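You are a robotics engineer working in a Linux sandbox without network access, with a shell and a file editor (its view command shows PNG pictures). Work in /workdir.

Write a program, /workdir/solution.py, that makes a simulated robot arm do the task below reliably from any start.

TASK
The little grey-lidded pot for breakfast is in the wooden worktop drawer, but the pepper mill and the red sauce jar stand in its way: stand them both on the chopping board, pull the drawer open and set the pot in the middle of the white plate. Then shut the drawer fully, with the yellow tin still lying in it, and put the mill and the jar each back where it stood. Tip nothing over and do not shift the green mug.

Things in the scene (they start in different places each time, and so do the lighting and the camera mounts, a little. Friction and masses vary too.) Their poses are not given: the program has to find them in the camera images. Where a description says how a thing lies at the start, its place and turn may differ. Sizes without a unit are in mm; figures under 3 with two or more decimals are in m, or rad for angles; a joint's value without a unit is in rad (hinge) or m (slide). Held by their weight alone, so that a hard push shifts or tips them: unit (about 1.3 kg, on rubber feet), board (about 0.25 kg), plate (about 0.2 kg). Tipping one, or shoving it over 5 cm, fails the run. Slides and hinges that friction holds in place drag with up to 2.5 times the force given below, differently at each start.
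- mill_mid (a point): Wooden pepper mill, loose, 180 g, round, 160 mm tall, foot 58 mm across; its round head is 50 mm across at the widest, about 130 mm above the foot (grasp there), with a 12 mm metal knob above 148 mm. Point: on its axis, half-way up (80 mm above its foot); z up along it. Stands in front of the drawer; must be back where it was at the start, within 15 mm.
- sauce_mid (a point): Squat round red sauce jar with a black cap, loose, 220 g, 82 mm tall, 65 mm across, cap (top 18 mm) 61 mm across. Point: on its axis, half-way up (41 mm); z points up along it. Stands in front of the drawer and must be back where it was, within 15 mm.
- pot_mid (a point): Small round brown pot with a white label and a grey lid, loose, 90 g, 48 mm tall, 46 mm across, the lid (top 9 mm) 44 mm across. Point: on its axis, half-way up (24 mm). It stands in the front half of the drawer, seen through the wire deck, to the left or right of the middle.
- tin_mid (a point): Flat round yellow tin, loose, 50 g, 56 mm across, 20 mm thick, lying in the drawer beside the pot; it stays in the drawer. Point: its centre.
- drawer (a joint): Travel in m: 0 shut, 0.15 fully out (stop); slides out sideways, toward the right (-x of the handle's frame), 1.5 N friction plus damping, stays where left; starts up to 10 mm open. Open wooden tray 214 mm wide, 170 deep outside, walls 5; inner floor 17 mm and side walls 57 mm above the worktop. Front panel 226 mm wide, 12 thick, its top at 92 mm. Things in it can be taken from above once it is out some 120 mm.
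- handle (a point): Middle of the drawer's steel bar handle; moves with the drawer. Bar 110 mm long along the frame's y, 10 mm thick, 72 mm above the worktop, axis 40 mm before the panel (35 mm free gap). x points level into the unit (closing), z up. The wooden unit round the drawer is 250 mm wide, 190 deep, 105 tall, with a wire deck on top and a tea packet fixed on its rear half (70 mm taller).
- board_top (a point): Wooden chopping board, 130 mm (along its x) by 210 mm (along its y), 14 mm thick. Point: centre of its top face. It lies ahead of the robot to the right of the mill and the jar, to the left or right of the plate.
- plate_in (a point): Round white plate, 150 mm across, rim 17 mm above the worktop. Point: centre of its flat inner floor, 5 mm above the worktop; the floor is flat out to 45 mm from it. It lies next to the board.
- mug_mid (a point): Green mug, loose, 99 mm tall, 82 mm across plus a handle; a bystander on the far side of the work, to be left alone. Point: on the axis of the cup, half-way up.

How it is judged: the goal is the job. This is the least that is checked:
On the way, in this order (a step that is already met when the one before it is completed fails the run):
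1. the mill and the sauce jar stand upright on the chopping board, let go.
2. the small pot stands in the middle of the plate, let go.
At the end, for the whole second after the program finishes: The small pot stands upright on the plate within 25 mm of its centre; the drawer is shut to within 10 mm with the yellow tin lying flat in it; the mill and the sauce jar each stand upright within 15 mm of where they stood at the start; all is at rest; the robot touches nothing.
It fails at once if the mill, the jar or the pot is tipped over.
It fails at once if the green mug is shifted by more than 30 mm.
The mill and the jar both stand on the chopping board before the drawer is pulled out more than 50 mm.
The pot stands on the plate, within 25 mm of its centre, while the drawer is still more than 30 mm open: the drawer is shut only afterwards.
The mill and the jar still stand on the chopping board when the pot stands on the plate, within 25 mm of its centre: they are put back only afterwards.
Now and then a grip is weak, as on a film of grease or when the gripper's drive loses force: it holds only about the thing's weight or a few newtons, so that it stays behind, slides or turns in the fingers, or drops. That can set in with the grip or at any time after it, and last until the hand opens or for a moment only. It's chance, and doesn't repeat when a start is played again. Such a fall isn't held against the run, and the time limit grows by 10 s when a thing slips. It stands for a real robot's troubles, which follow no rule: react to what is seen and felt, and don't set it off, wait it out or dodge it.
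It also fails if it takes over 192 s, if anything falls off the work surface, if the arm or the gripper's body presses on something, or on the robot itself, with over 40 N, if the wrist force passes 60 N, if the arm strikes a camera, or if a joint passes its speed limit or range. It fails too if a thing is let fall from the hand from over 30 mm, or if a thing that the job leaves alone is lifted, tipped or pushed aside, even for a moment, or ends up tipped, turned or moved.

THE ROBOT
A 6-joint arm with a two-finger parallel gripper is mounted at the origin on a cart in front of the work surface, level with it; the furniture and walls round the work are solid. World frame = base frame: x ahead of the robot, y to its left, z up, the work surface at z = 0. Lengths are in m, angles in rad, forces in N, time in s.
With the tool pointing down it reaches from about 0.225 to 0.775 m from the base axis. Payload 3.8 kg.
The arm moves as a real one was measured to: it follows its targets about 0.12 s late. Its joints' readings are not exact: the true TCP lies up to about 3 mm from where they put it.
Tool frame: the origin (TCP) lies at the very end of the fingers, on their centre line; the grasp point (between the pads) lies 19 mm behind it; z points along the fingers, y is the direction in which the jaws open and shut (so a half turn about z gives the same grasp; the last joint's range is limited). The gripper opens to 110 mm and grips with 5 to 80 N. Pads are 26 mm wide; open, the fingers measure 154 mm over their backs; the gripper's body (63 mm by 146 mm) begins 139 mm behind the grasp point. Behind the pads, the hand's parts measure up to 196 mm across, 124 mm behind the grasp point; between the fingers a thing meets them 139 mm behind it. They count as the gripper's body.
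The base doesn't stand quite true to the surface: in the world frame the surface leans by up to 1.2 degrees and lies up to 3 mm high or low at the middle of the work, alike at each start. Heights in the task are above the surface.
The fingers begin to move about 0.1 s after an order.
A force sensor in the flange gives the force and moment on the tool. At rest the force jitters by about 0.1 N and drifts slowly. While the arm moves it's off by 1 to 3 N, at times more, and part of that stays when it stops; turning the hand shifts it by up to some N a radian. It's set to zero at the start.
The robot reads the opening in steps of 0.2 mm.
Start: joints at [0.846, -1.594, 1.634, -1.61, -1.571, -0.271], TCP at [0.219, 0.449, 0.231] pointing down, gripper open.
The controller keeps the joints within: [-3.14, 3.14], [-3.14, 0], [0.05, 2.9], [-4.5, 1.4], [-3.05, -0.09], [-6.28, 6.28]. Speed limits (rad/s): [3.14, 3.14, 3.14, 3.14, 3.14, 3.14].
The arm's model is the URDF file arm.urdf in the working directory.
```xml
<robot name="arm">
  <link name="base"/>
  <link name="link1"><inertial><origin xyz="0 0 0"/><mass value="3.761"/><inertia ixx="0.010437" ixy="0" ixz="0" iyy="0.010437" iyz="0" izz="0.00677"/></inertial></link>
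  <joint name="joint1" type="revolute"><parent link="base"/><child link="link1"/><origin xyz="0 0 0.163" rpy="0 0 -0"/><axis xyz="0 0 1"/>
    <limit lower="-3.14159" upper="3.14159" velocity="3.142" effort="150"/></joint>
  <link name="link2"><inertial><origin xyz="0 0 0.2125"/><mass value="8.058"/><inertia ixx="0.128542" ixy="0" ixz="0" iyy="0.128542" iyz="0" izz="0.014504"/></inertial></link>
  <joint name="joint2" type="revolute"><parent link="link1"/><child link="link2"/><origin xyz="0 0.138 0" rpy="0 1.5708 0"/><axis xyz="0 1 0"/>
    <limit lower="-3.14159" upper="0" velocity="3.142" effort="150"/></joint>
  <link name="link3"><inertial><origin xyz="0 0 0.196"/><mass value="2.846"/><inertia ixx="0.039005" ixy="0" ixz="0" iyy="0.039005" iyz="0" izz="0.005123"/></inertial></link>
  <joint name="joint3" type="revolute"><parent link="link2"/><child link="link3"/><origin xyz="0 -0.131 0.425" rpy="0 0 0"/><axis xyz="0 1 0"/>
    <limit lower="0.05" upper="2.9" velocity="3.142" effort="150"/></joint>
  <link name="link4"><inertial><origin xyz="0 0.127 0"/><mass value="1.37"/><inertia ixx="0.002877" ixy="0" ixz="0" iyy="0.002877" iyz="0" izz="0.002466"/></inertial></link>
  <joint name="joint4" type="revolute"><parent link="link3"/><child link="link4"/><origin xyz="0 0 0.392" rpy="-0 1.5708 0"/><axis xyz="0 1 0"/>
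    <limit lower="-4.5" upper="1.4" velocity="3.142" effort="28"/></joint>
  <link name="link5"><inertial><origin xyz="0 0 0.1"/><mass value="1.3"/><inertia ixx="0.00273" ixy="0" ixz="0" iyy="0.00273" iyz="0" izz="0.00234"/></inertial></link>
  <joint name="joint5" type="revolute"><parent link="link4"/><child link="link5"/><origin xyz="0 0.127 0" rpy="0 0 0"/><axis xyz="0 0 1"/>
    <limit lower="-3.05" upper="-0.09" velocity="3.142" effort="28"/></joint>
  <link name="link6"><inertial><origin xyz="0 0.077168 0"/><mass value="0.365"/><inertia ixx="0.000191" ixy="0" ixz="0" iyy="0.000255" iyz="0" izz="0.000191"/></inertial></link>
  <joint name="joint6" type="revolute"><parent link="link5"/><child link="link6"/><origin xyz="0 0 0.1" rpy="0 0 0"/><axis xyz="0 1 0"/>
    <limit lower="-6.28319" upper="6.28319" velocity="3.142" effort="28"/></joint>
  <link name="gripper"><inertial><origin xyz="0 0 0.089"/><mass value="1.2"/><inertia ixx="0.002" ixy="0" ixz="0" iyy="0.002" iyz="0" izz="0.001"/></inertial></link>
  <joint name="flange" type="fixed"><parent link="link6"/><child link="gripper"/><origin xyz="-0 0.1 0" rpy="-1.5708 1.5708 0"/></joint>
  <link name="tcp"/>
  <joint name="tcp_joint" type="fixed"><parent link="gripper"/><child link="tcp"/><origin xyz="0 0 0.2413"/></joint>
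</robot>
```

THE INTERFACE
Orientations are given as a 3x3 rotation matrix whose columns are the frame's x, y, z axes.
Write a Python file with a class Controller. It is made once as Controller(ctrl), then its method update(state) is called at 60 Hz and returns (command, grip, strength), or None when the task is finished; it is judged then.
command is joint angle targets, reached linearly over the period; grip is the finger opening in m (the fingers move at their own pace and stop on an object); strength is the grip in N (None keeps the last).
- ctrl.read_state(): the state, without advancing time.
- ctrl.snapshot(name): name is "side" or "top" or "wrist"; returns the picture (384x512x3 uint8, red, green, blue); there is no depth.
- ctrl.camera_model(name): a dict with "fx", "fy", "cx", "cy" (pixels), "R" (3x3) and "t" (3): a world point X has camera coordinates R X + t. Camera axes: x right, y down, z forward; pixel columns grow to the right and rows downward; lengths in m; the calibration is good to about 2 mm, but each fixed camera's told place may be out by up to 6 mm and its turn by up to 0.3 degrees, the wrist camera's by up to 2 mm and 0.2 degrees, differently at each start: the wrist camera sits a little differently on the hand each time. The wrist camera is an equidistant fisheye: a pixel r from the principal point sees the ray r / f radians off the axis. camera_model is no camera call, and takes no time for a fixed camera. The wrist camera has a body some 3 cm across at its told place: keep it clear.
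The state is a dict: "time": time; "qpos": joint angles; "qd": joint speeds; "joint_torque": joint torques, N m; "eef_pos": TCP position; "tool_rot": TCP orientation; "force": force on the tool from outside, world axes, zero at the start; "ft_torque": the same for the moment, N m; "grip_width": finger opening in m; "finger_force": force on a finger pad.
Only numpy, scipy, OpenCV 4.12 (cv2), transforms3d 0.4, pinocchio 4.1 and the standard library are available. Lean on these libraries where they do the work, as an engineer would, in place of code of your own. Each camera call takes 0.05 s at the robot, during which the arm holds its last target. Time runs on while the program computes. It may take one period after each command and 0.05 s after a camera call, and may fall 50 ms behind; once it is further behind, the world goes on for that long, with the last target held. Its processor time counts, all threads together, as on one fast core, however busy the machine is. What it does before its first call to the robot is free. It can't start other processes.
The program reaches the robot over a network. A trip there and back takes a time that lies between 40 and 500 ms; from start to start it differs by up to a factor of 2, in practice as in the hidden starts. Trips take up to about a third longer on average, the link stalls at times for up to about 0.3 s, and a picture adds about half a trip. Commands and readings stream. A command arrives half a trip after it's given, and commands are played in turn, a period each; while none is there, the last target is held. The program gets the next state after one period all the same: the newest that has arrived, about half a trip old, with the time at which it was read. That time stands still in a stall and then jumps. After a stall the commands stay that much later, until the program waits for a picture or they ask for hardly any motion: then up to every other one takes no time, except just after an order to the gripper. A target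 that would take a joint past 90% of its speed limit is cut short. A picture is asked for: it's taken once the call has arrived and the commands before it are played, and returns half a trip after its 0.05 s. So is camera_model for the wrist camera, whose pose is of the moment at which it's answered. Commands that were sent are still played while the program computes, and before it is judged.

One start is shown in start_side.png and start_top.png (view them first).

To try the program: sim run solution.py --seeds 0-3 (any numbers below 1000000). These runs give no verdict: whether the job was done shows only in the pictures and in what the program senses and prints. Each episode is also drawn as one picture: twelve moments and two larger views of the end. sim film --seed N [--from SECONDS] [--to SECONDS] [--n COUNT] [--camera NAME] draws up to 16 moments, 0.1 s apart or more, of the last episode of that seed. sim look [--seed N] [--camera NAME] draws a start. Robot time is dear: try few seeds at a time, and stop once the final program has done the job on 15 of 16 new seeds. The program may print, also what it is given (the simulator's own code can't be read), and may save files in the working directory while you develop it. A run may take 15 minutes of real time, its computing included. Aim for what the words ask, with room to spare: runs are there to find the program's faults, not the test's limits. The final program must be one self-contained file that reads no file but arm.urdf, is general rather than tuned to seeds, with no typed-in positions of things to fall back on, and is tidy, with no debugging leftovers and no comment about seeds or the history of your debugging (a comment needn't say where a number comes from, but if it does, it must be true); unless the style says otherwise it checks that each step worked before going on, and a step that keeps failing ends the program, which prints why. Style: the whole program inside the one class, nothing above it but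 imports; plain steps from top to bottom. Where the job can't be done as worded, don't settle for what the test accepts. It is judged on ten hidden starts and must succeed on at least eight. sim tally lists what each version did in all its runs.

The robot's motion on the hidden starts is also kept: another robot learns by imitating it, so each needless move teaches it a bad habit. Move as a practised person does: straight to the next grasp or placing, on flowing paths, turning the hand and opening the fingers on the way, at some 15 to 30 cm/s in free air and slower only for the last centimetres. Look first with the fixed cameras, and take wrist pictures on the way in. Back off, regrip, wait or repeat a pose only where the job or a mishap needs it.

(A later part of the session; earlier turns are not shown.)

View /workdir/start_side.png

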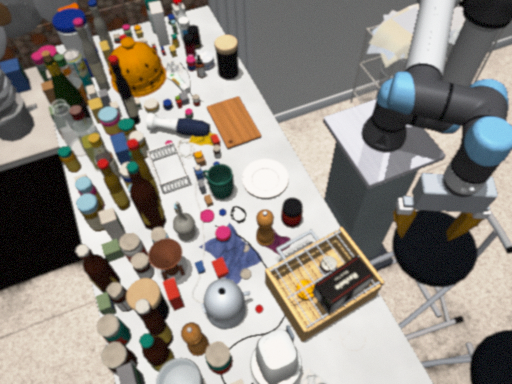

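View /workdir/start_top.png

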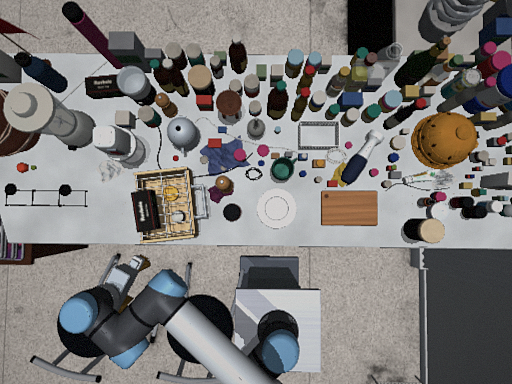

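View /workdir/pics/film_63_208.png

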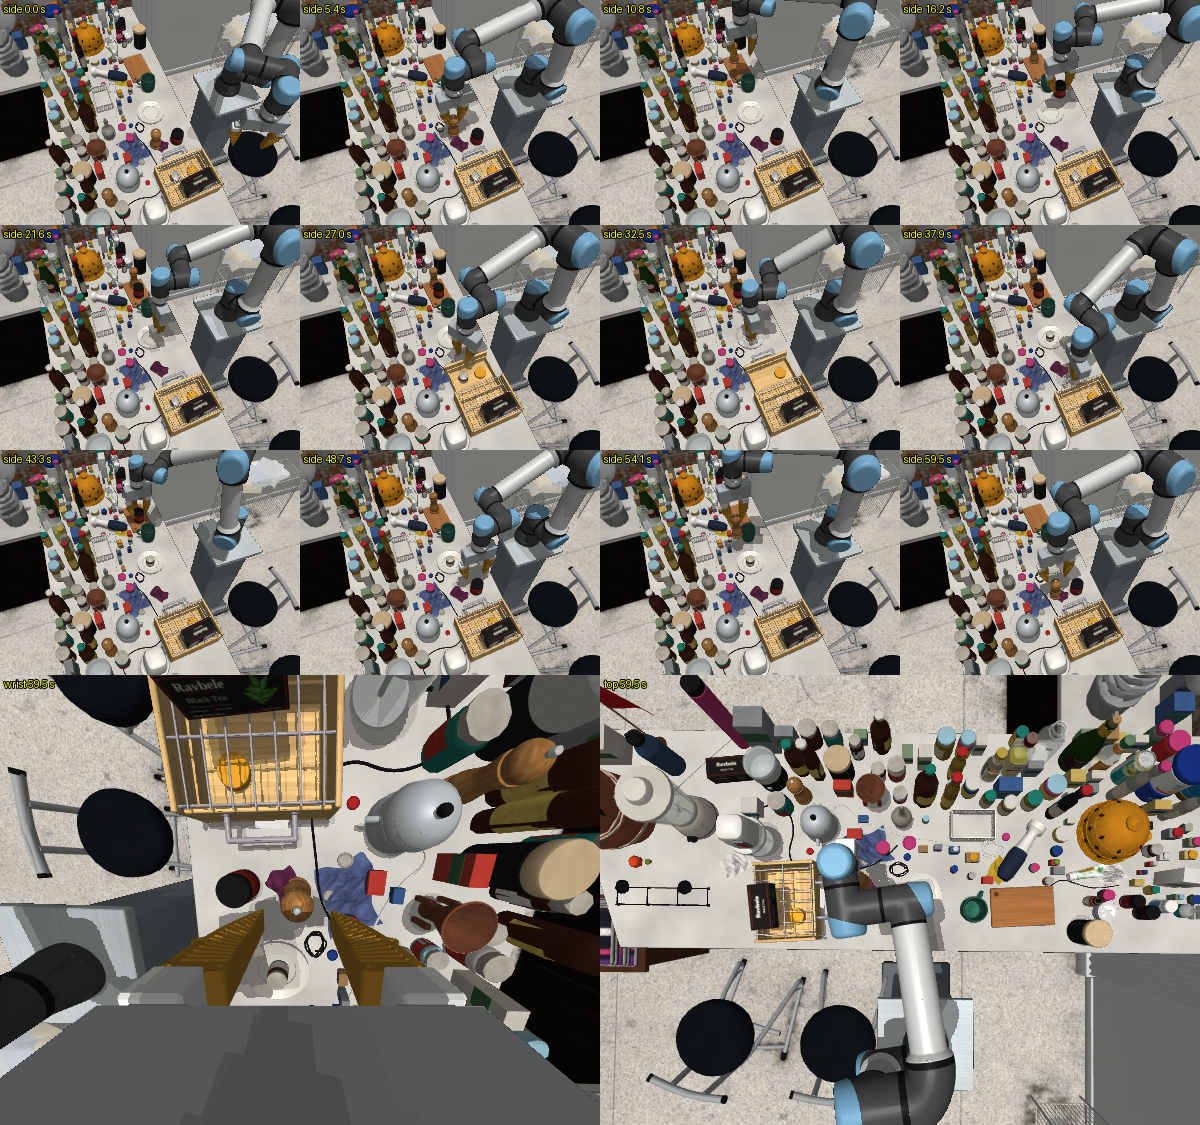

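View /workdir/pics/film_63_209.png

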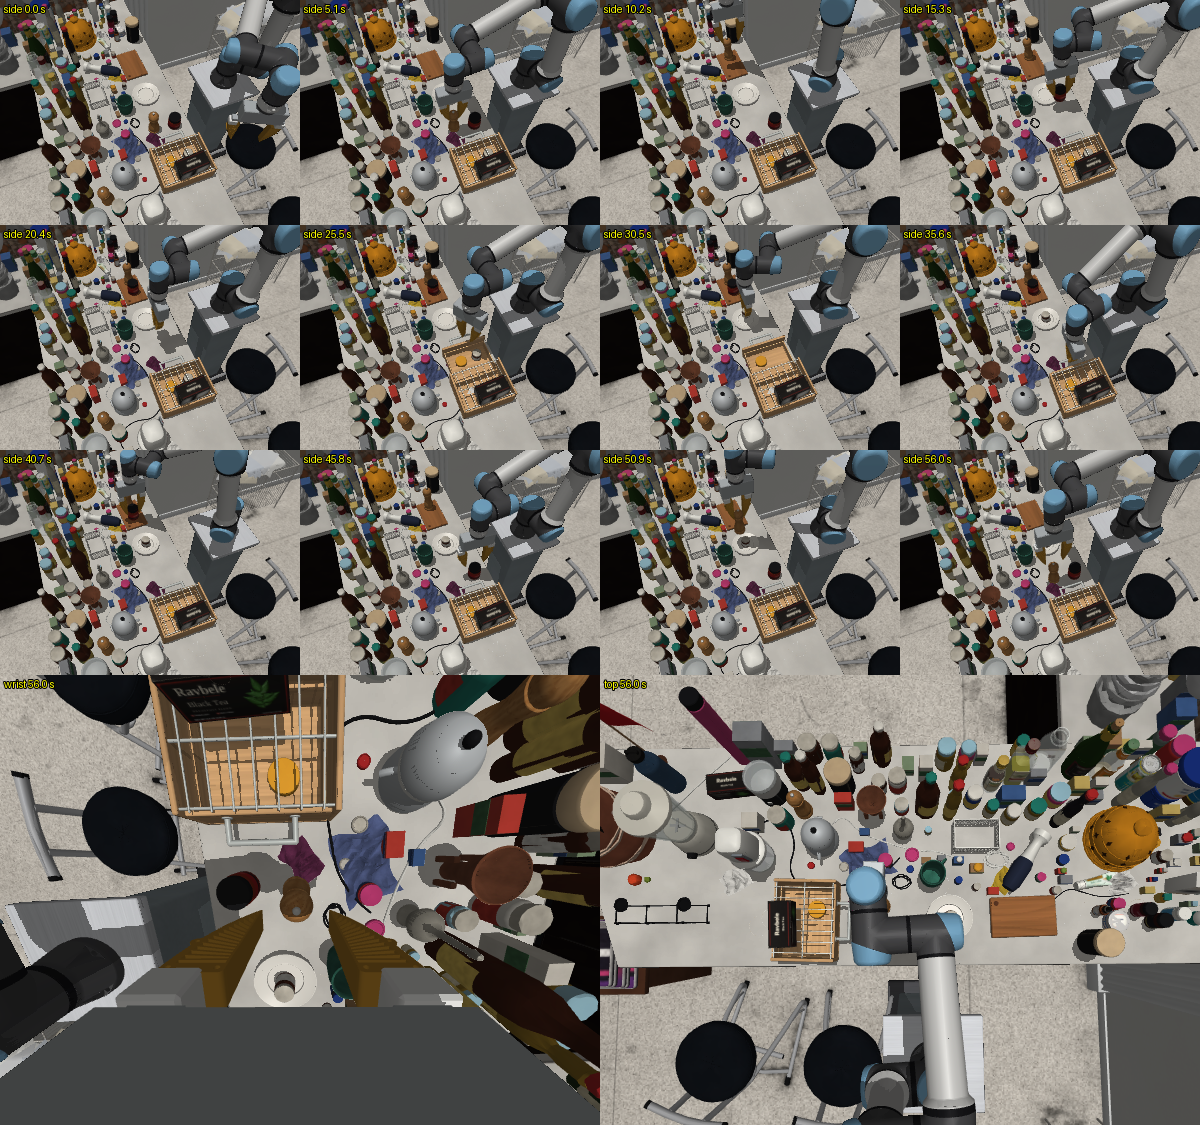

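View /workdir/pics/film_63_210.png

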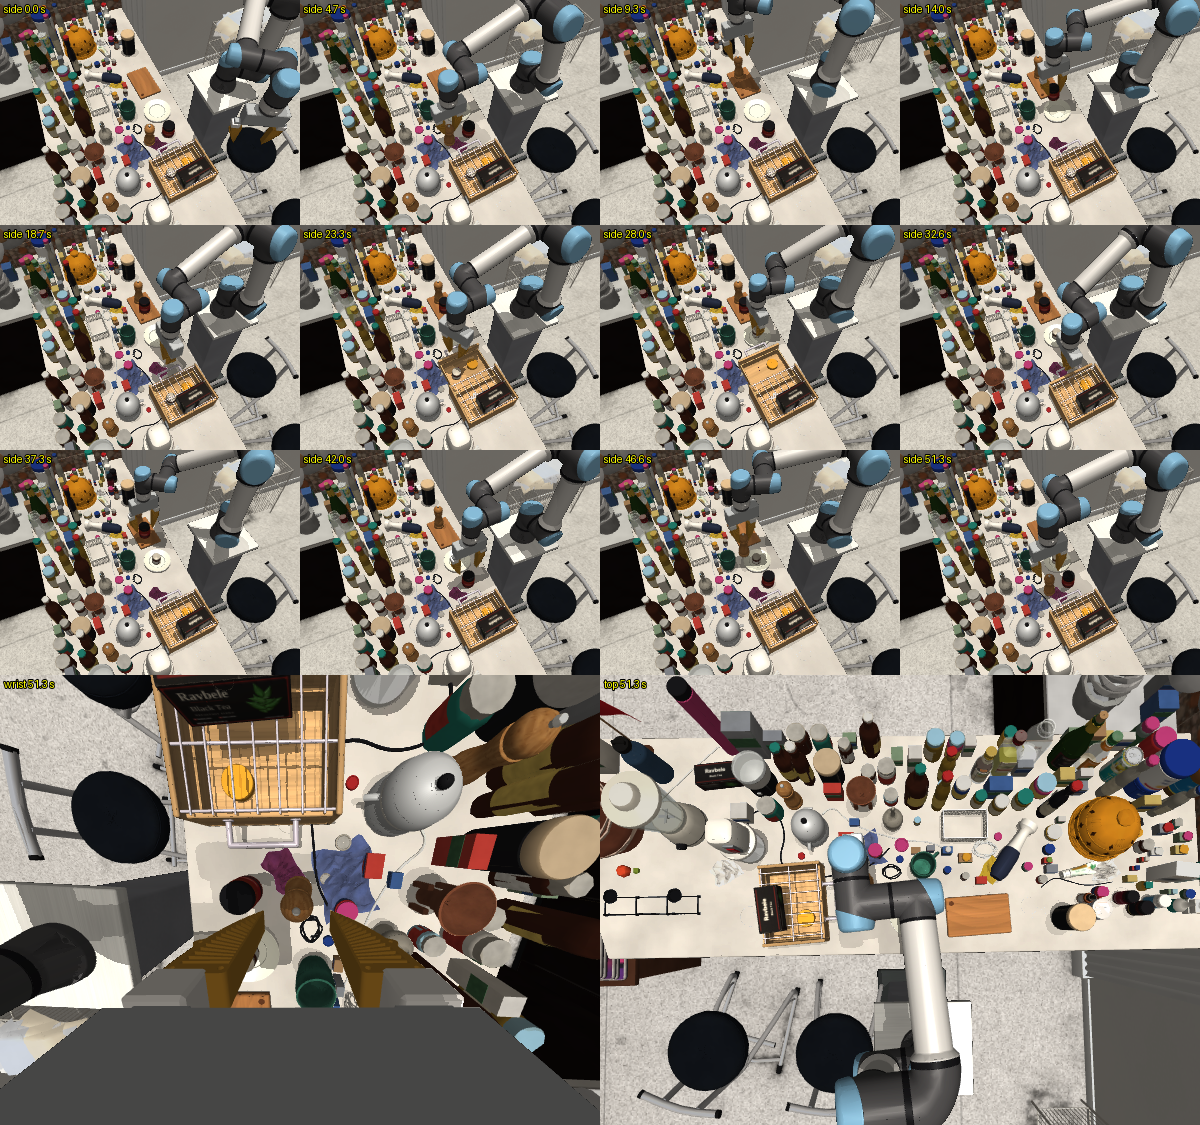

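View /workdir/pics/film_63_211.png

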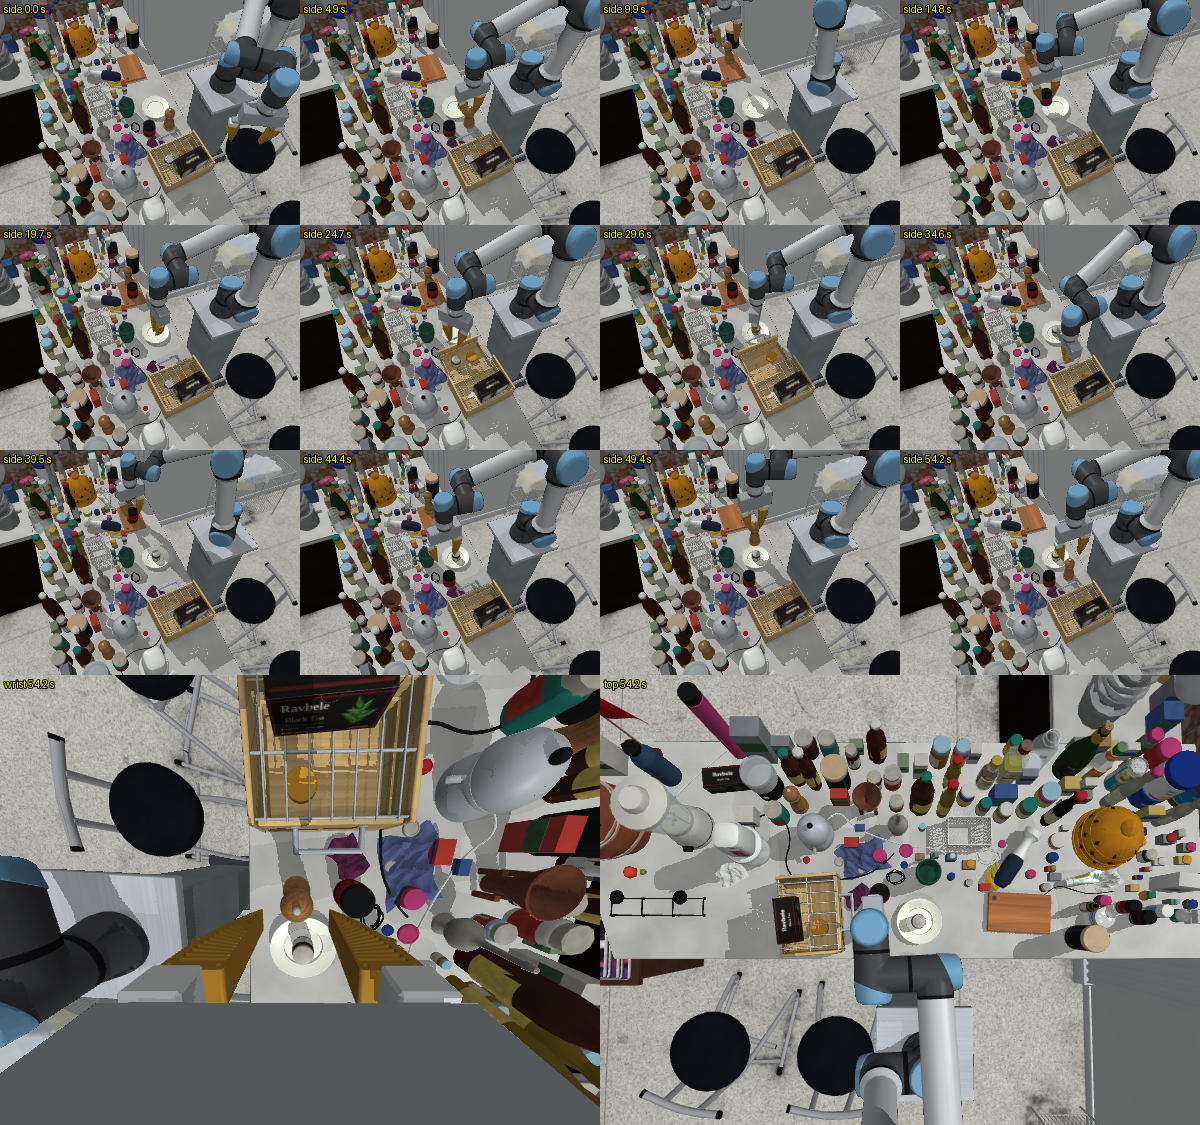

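```bash
cd /workdir; sim run solution.py --seeds 212-215
```

```text
seed 212: ran (58.15 s, 0.23 s of it while the program computed)
  peaks (forces smoothed over 0.04 s; joint_speed as a share of its limit): {'wrist_N': 8.19, 'joint_speed': 0.57}
  printed:
    Done.
seed 213: ran (46.78 s, 0.24 s of it while the program computed)
  peaks (forces smoothed over 0.04 s; joint_speed as a share of its limit): {'wrist_N': 10.86, 'joint_speed': 0.58}
  printed:
    Done.
seed 214: ran (57.94 s, 0.31 s of it while the program computed)
  peaks (forces smoothed over 0.04 s; joint_speed as a share of its limit): {'wrist_N': 9.4, 'joint_speed': 0.58}
  printed:
    Done.
seed 215: ran (47.08 s, 0.39 s of it while the program computed)
  peaks (forces smoothed over 0.04 s; joint_speed as a share of its limit): {'wrist_N': 9.6, 'joint_speed': 0.59}
  printed:
    Done.
seed 212 drawn, picture: /workdir/pics/film_67_212.png
seed 213 drawn, picture: /workdir/pics/film_67_213.png
seed 214 drawn, picture: /workdir/pics/film_67_214.png
seed 215 drawn, picture: /workdir/pics/film_67_215.png
4 run
```

View /workdir/pics/film_67_212.png

View /workdir/pics/film_67_213.png

View /workdir/pics/film_67_214.png

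View /workdir/pics/film_67_215.png

```bash
cd /workdir; sim tally; grep -n -i -E "seed|debug|open\(|todo" solution.py; awk 'length>120' solution.py | wc -l; sim film --seed 202 --from 24.5 --to 32 --n 12 --camera wrist
```

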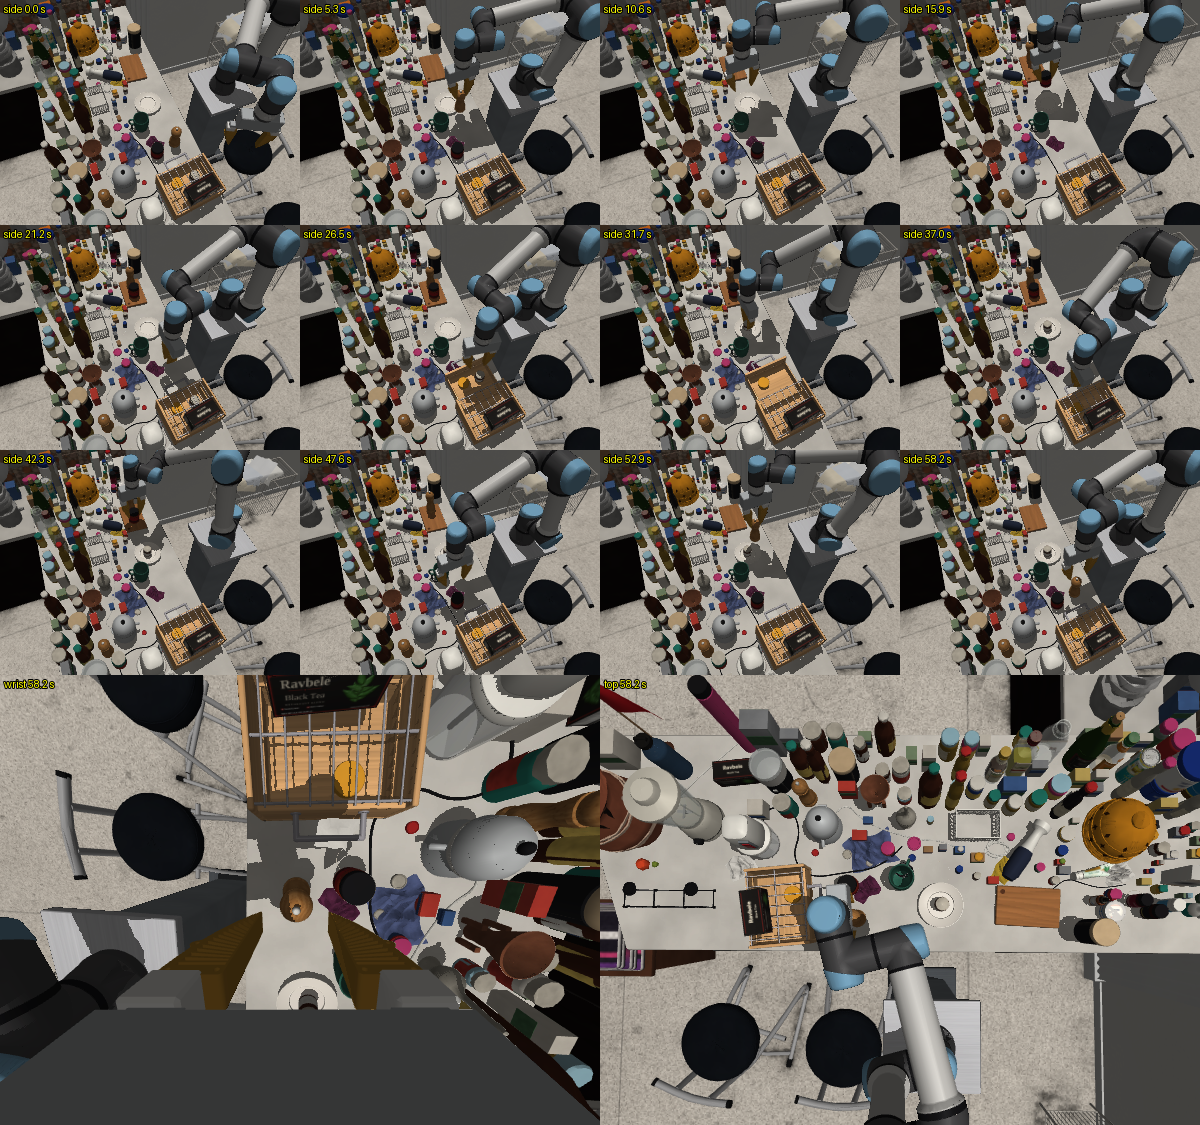

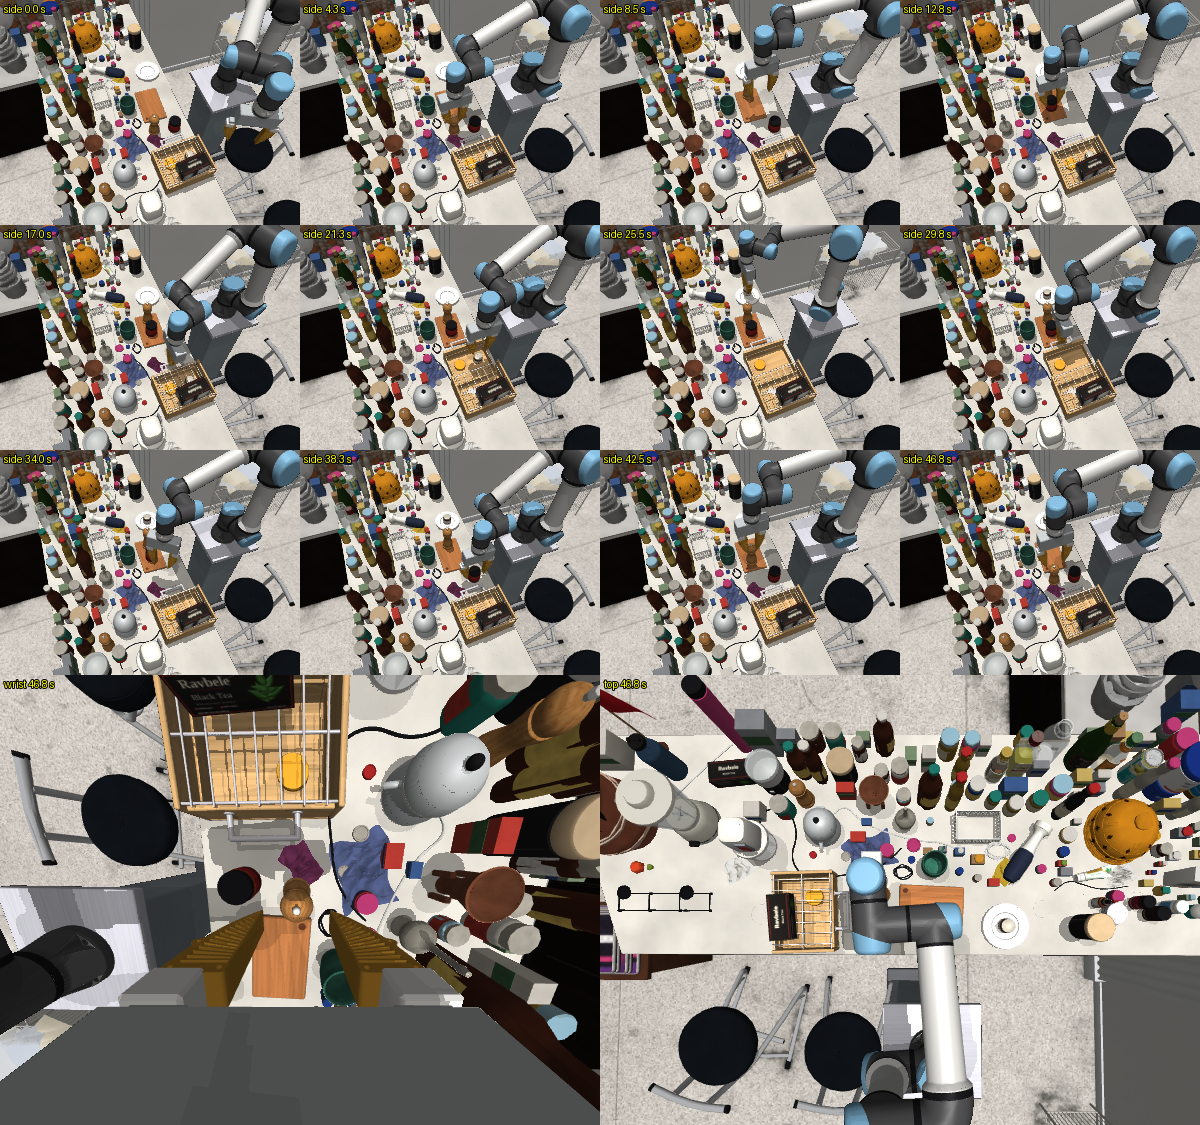

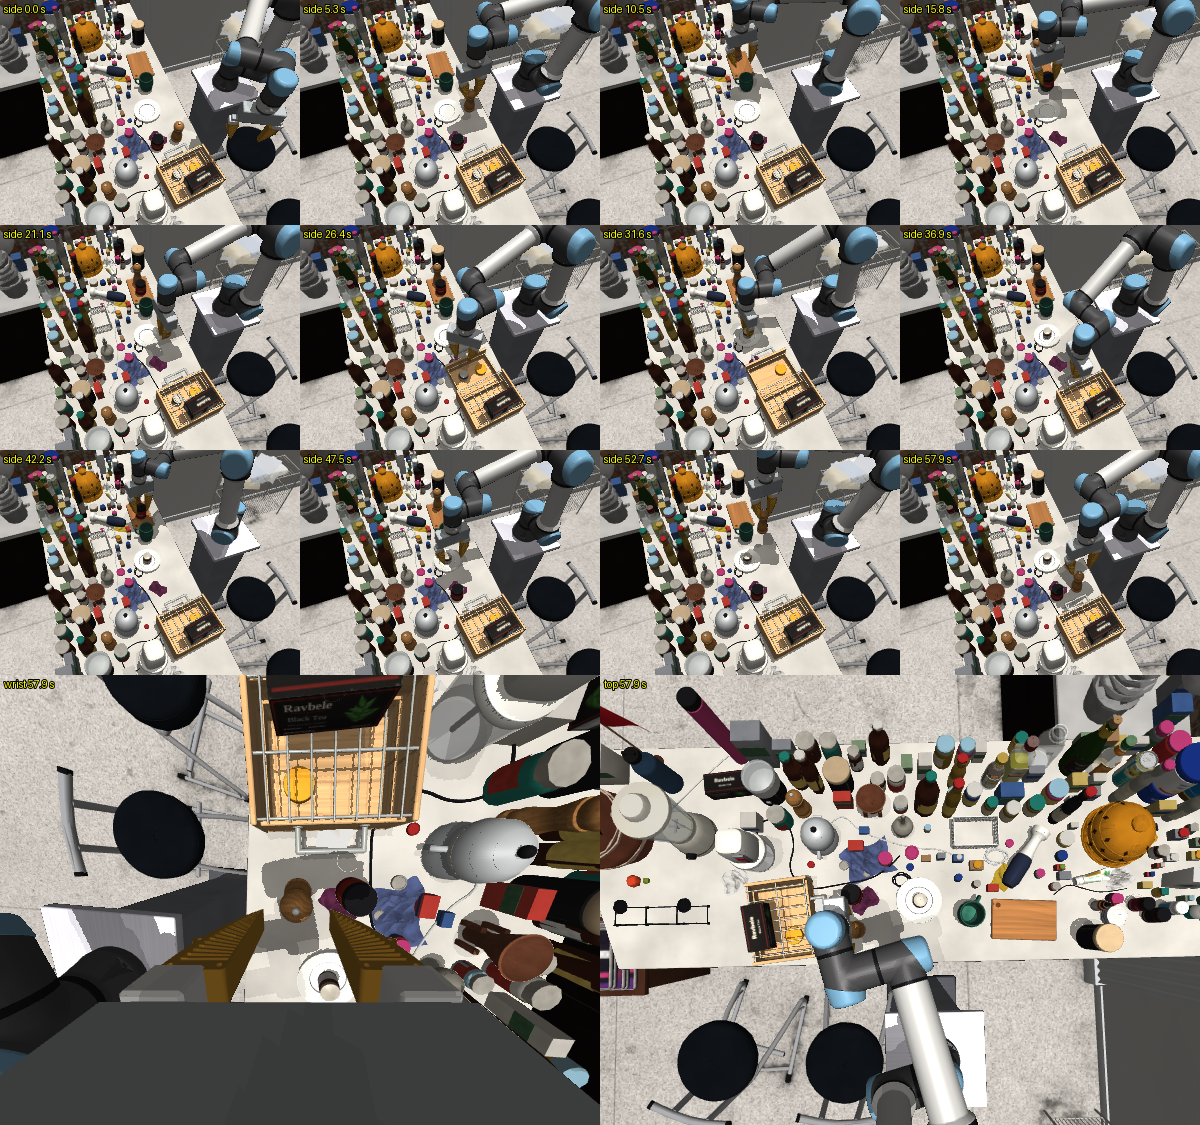

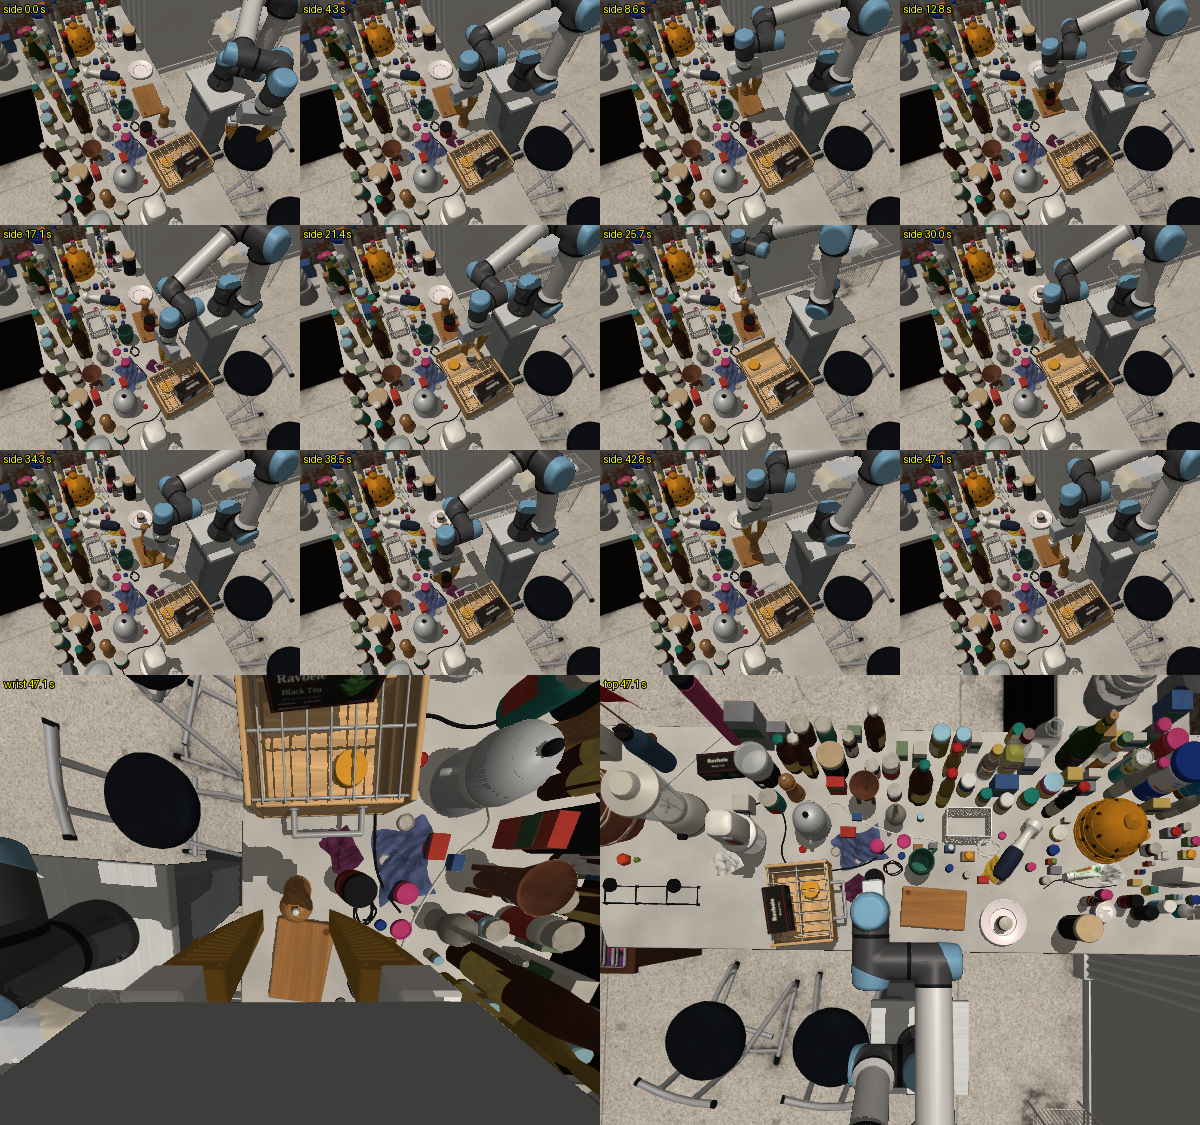

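```text
versions 1-5: 32 runs
version 6, dev/logged.py: 1 runs, on seeds 10; peak wrist force 6 N, highest fall 0 mm, largest shift of a thing to be left alone 250 mm
version 7, dev/logged.py: 1 runs, on seeds 10; peak wrist force 4 N, highest fall 34 mm, largest shift of a thing to be left alone 320 mm
version 8, dev/logged.py: 1 runs, on seeds 10; peak wrist force 3 N, highest fall 33 mm, largest shift of a thing to be left alone 322 mm
version 9, dev/logged.py: 1 runs, on seeds 10; peak wrist force 3 N, highest fall 24 mm, largest shift of a thing to be left alone 379 mm
version 10, dev/logged.py: 1 runs, on seeds 10; peak wrist force 12 N, highest fall 699 mm, largest shift of a thing to be left alone 248 mm
version 11, dev/logged.py: 1 runs, on seeds 11; peak wrist force 64 N, highest fall 48 mm, largest shift of a thing to be left alone 244 mm
version 12, dev/logged.py: 1 runs, on seeds 1; peak wrist force 16 N, highest fall 0 mm, largest shift of a thing to be left alone 2 mm
version 13, dev/logged.py: 6 runs, on seeds 12-17; peak wrist force 15 N, highest fall 0 mm, largest shift of a thing to be left alone 2 mm
version 14, dev/logged.py: 1 runs, on seeds 18; peak wrist force 8 N, highest fall 0 mm, largest shift of a thing to be left alone 4 mm
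version 15, solution.py: 4 runs, on seeds 100-103; peak wrist force 10 N, highest fall 0 mm, largest shift of a thing to be left alone 3 mm
version 16, dev/logged.py: 1 runs, on seeds 101; peak wrist force 4 N, highest fall 0 mm, largest shift of a thing to be left alone 307 mm
version 17, solution.py as it stands: 16 runs, on seeds 200-215; peak wrist force 25 N, highest fall 0 mm, largest shift of a thing to be left alone 2 mm
0
picture: /workdir/pics/part_6_202.png
```

View /workdir/pics/part_6_202.png

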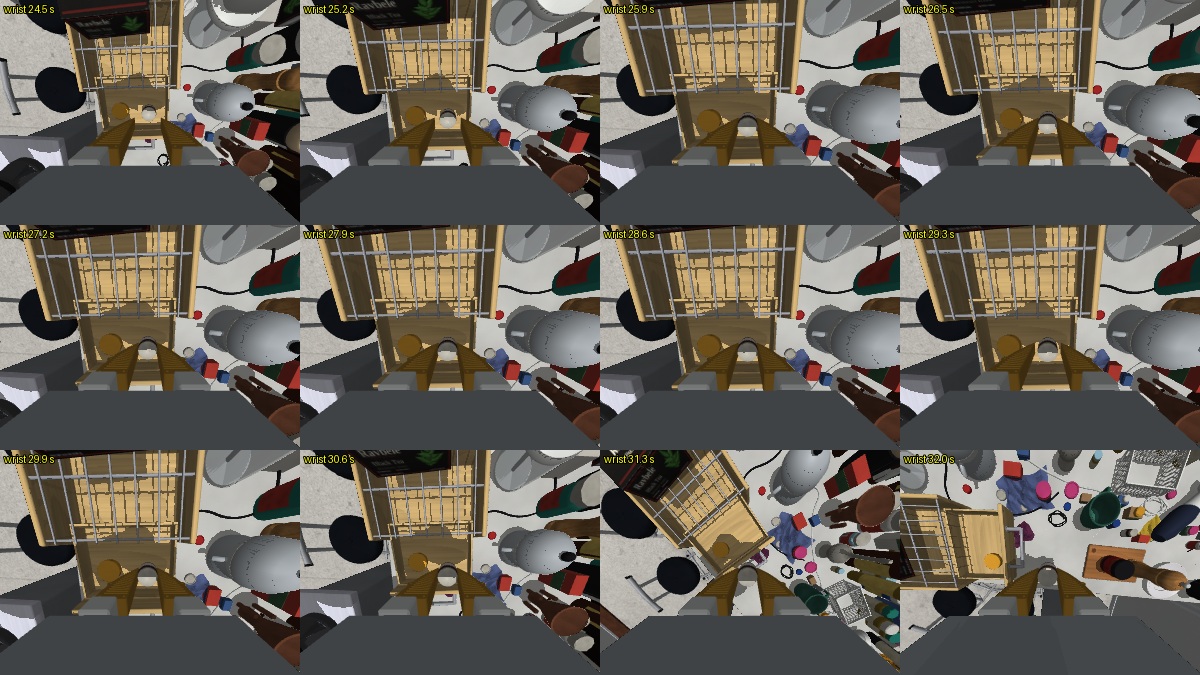

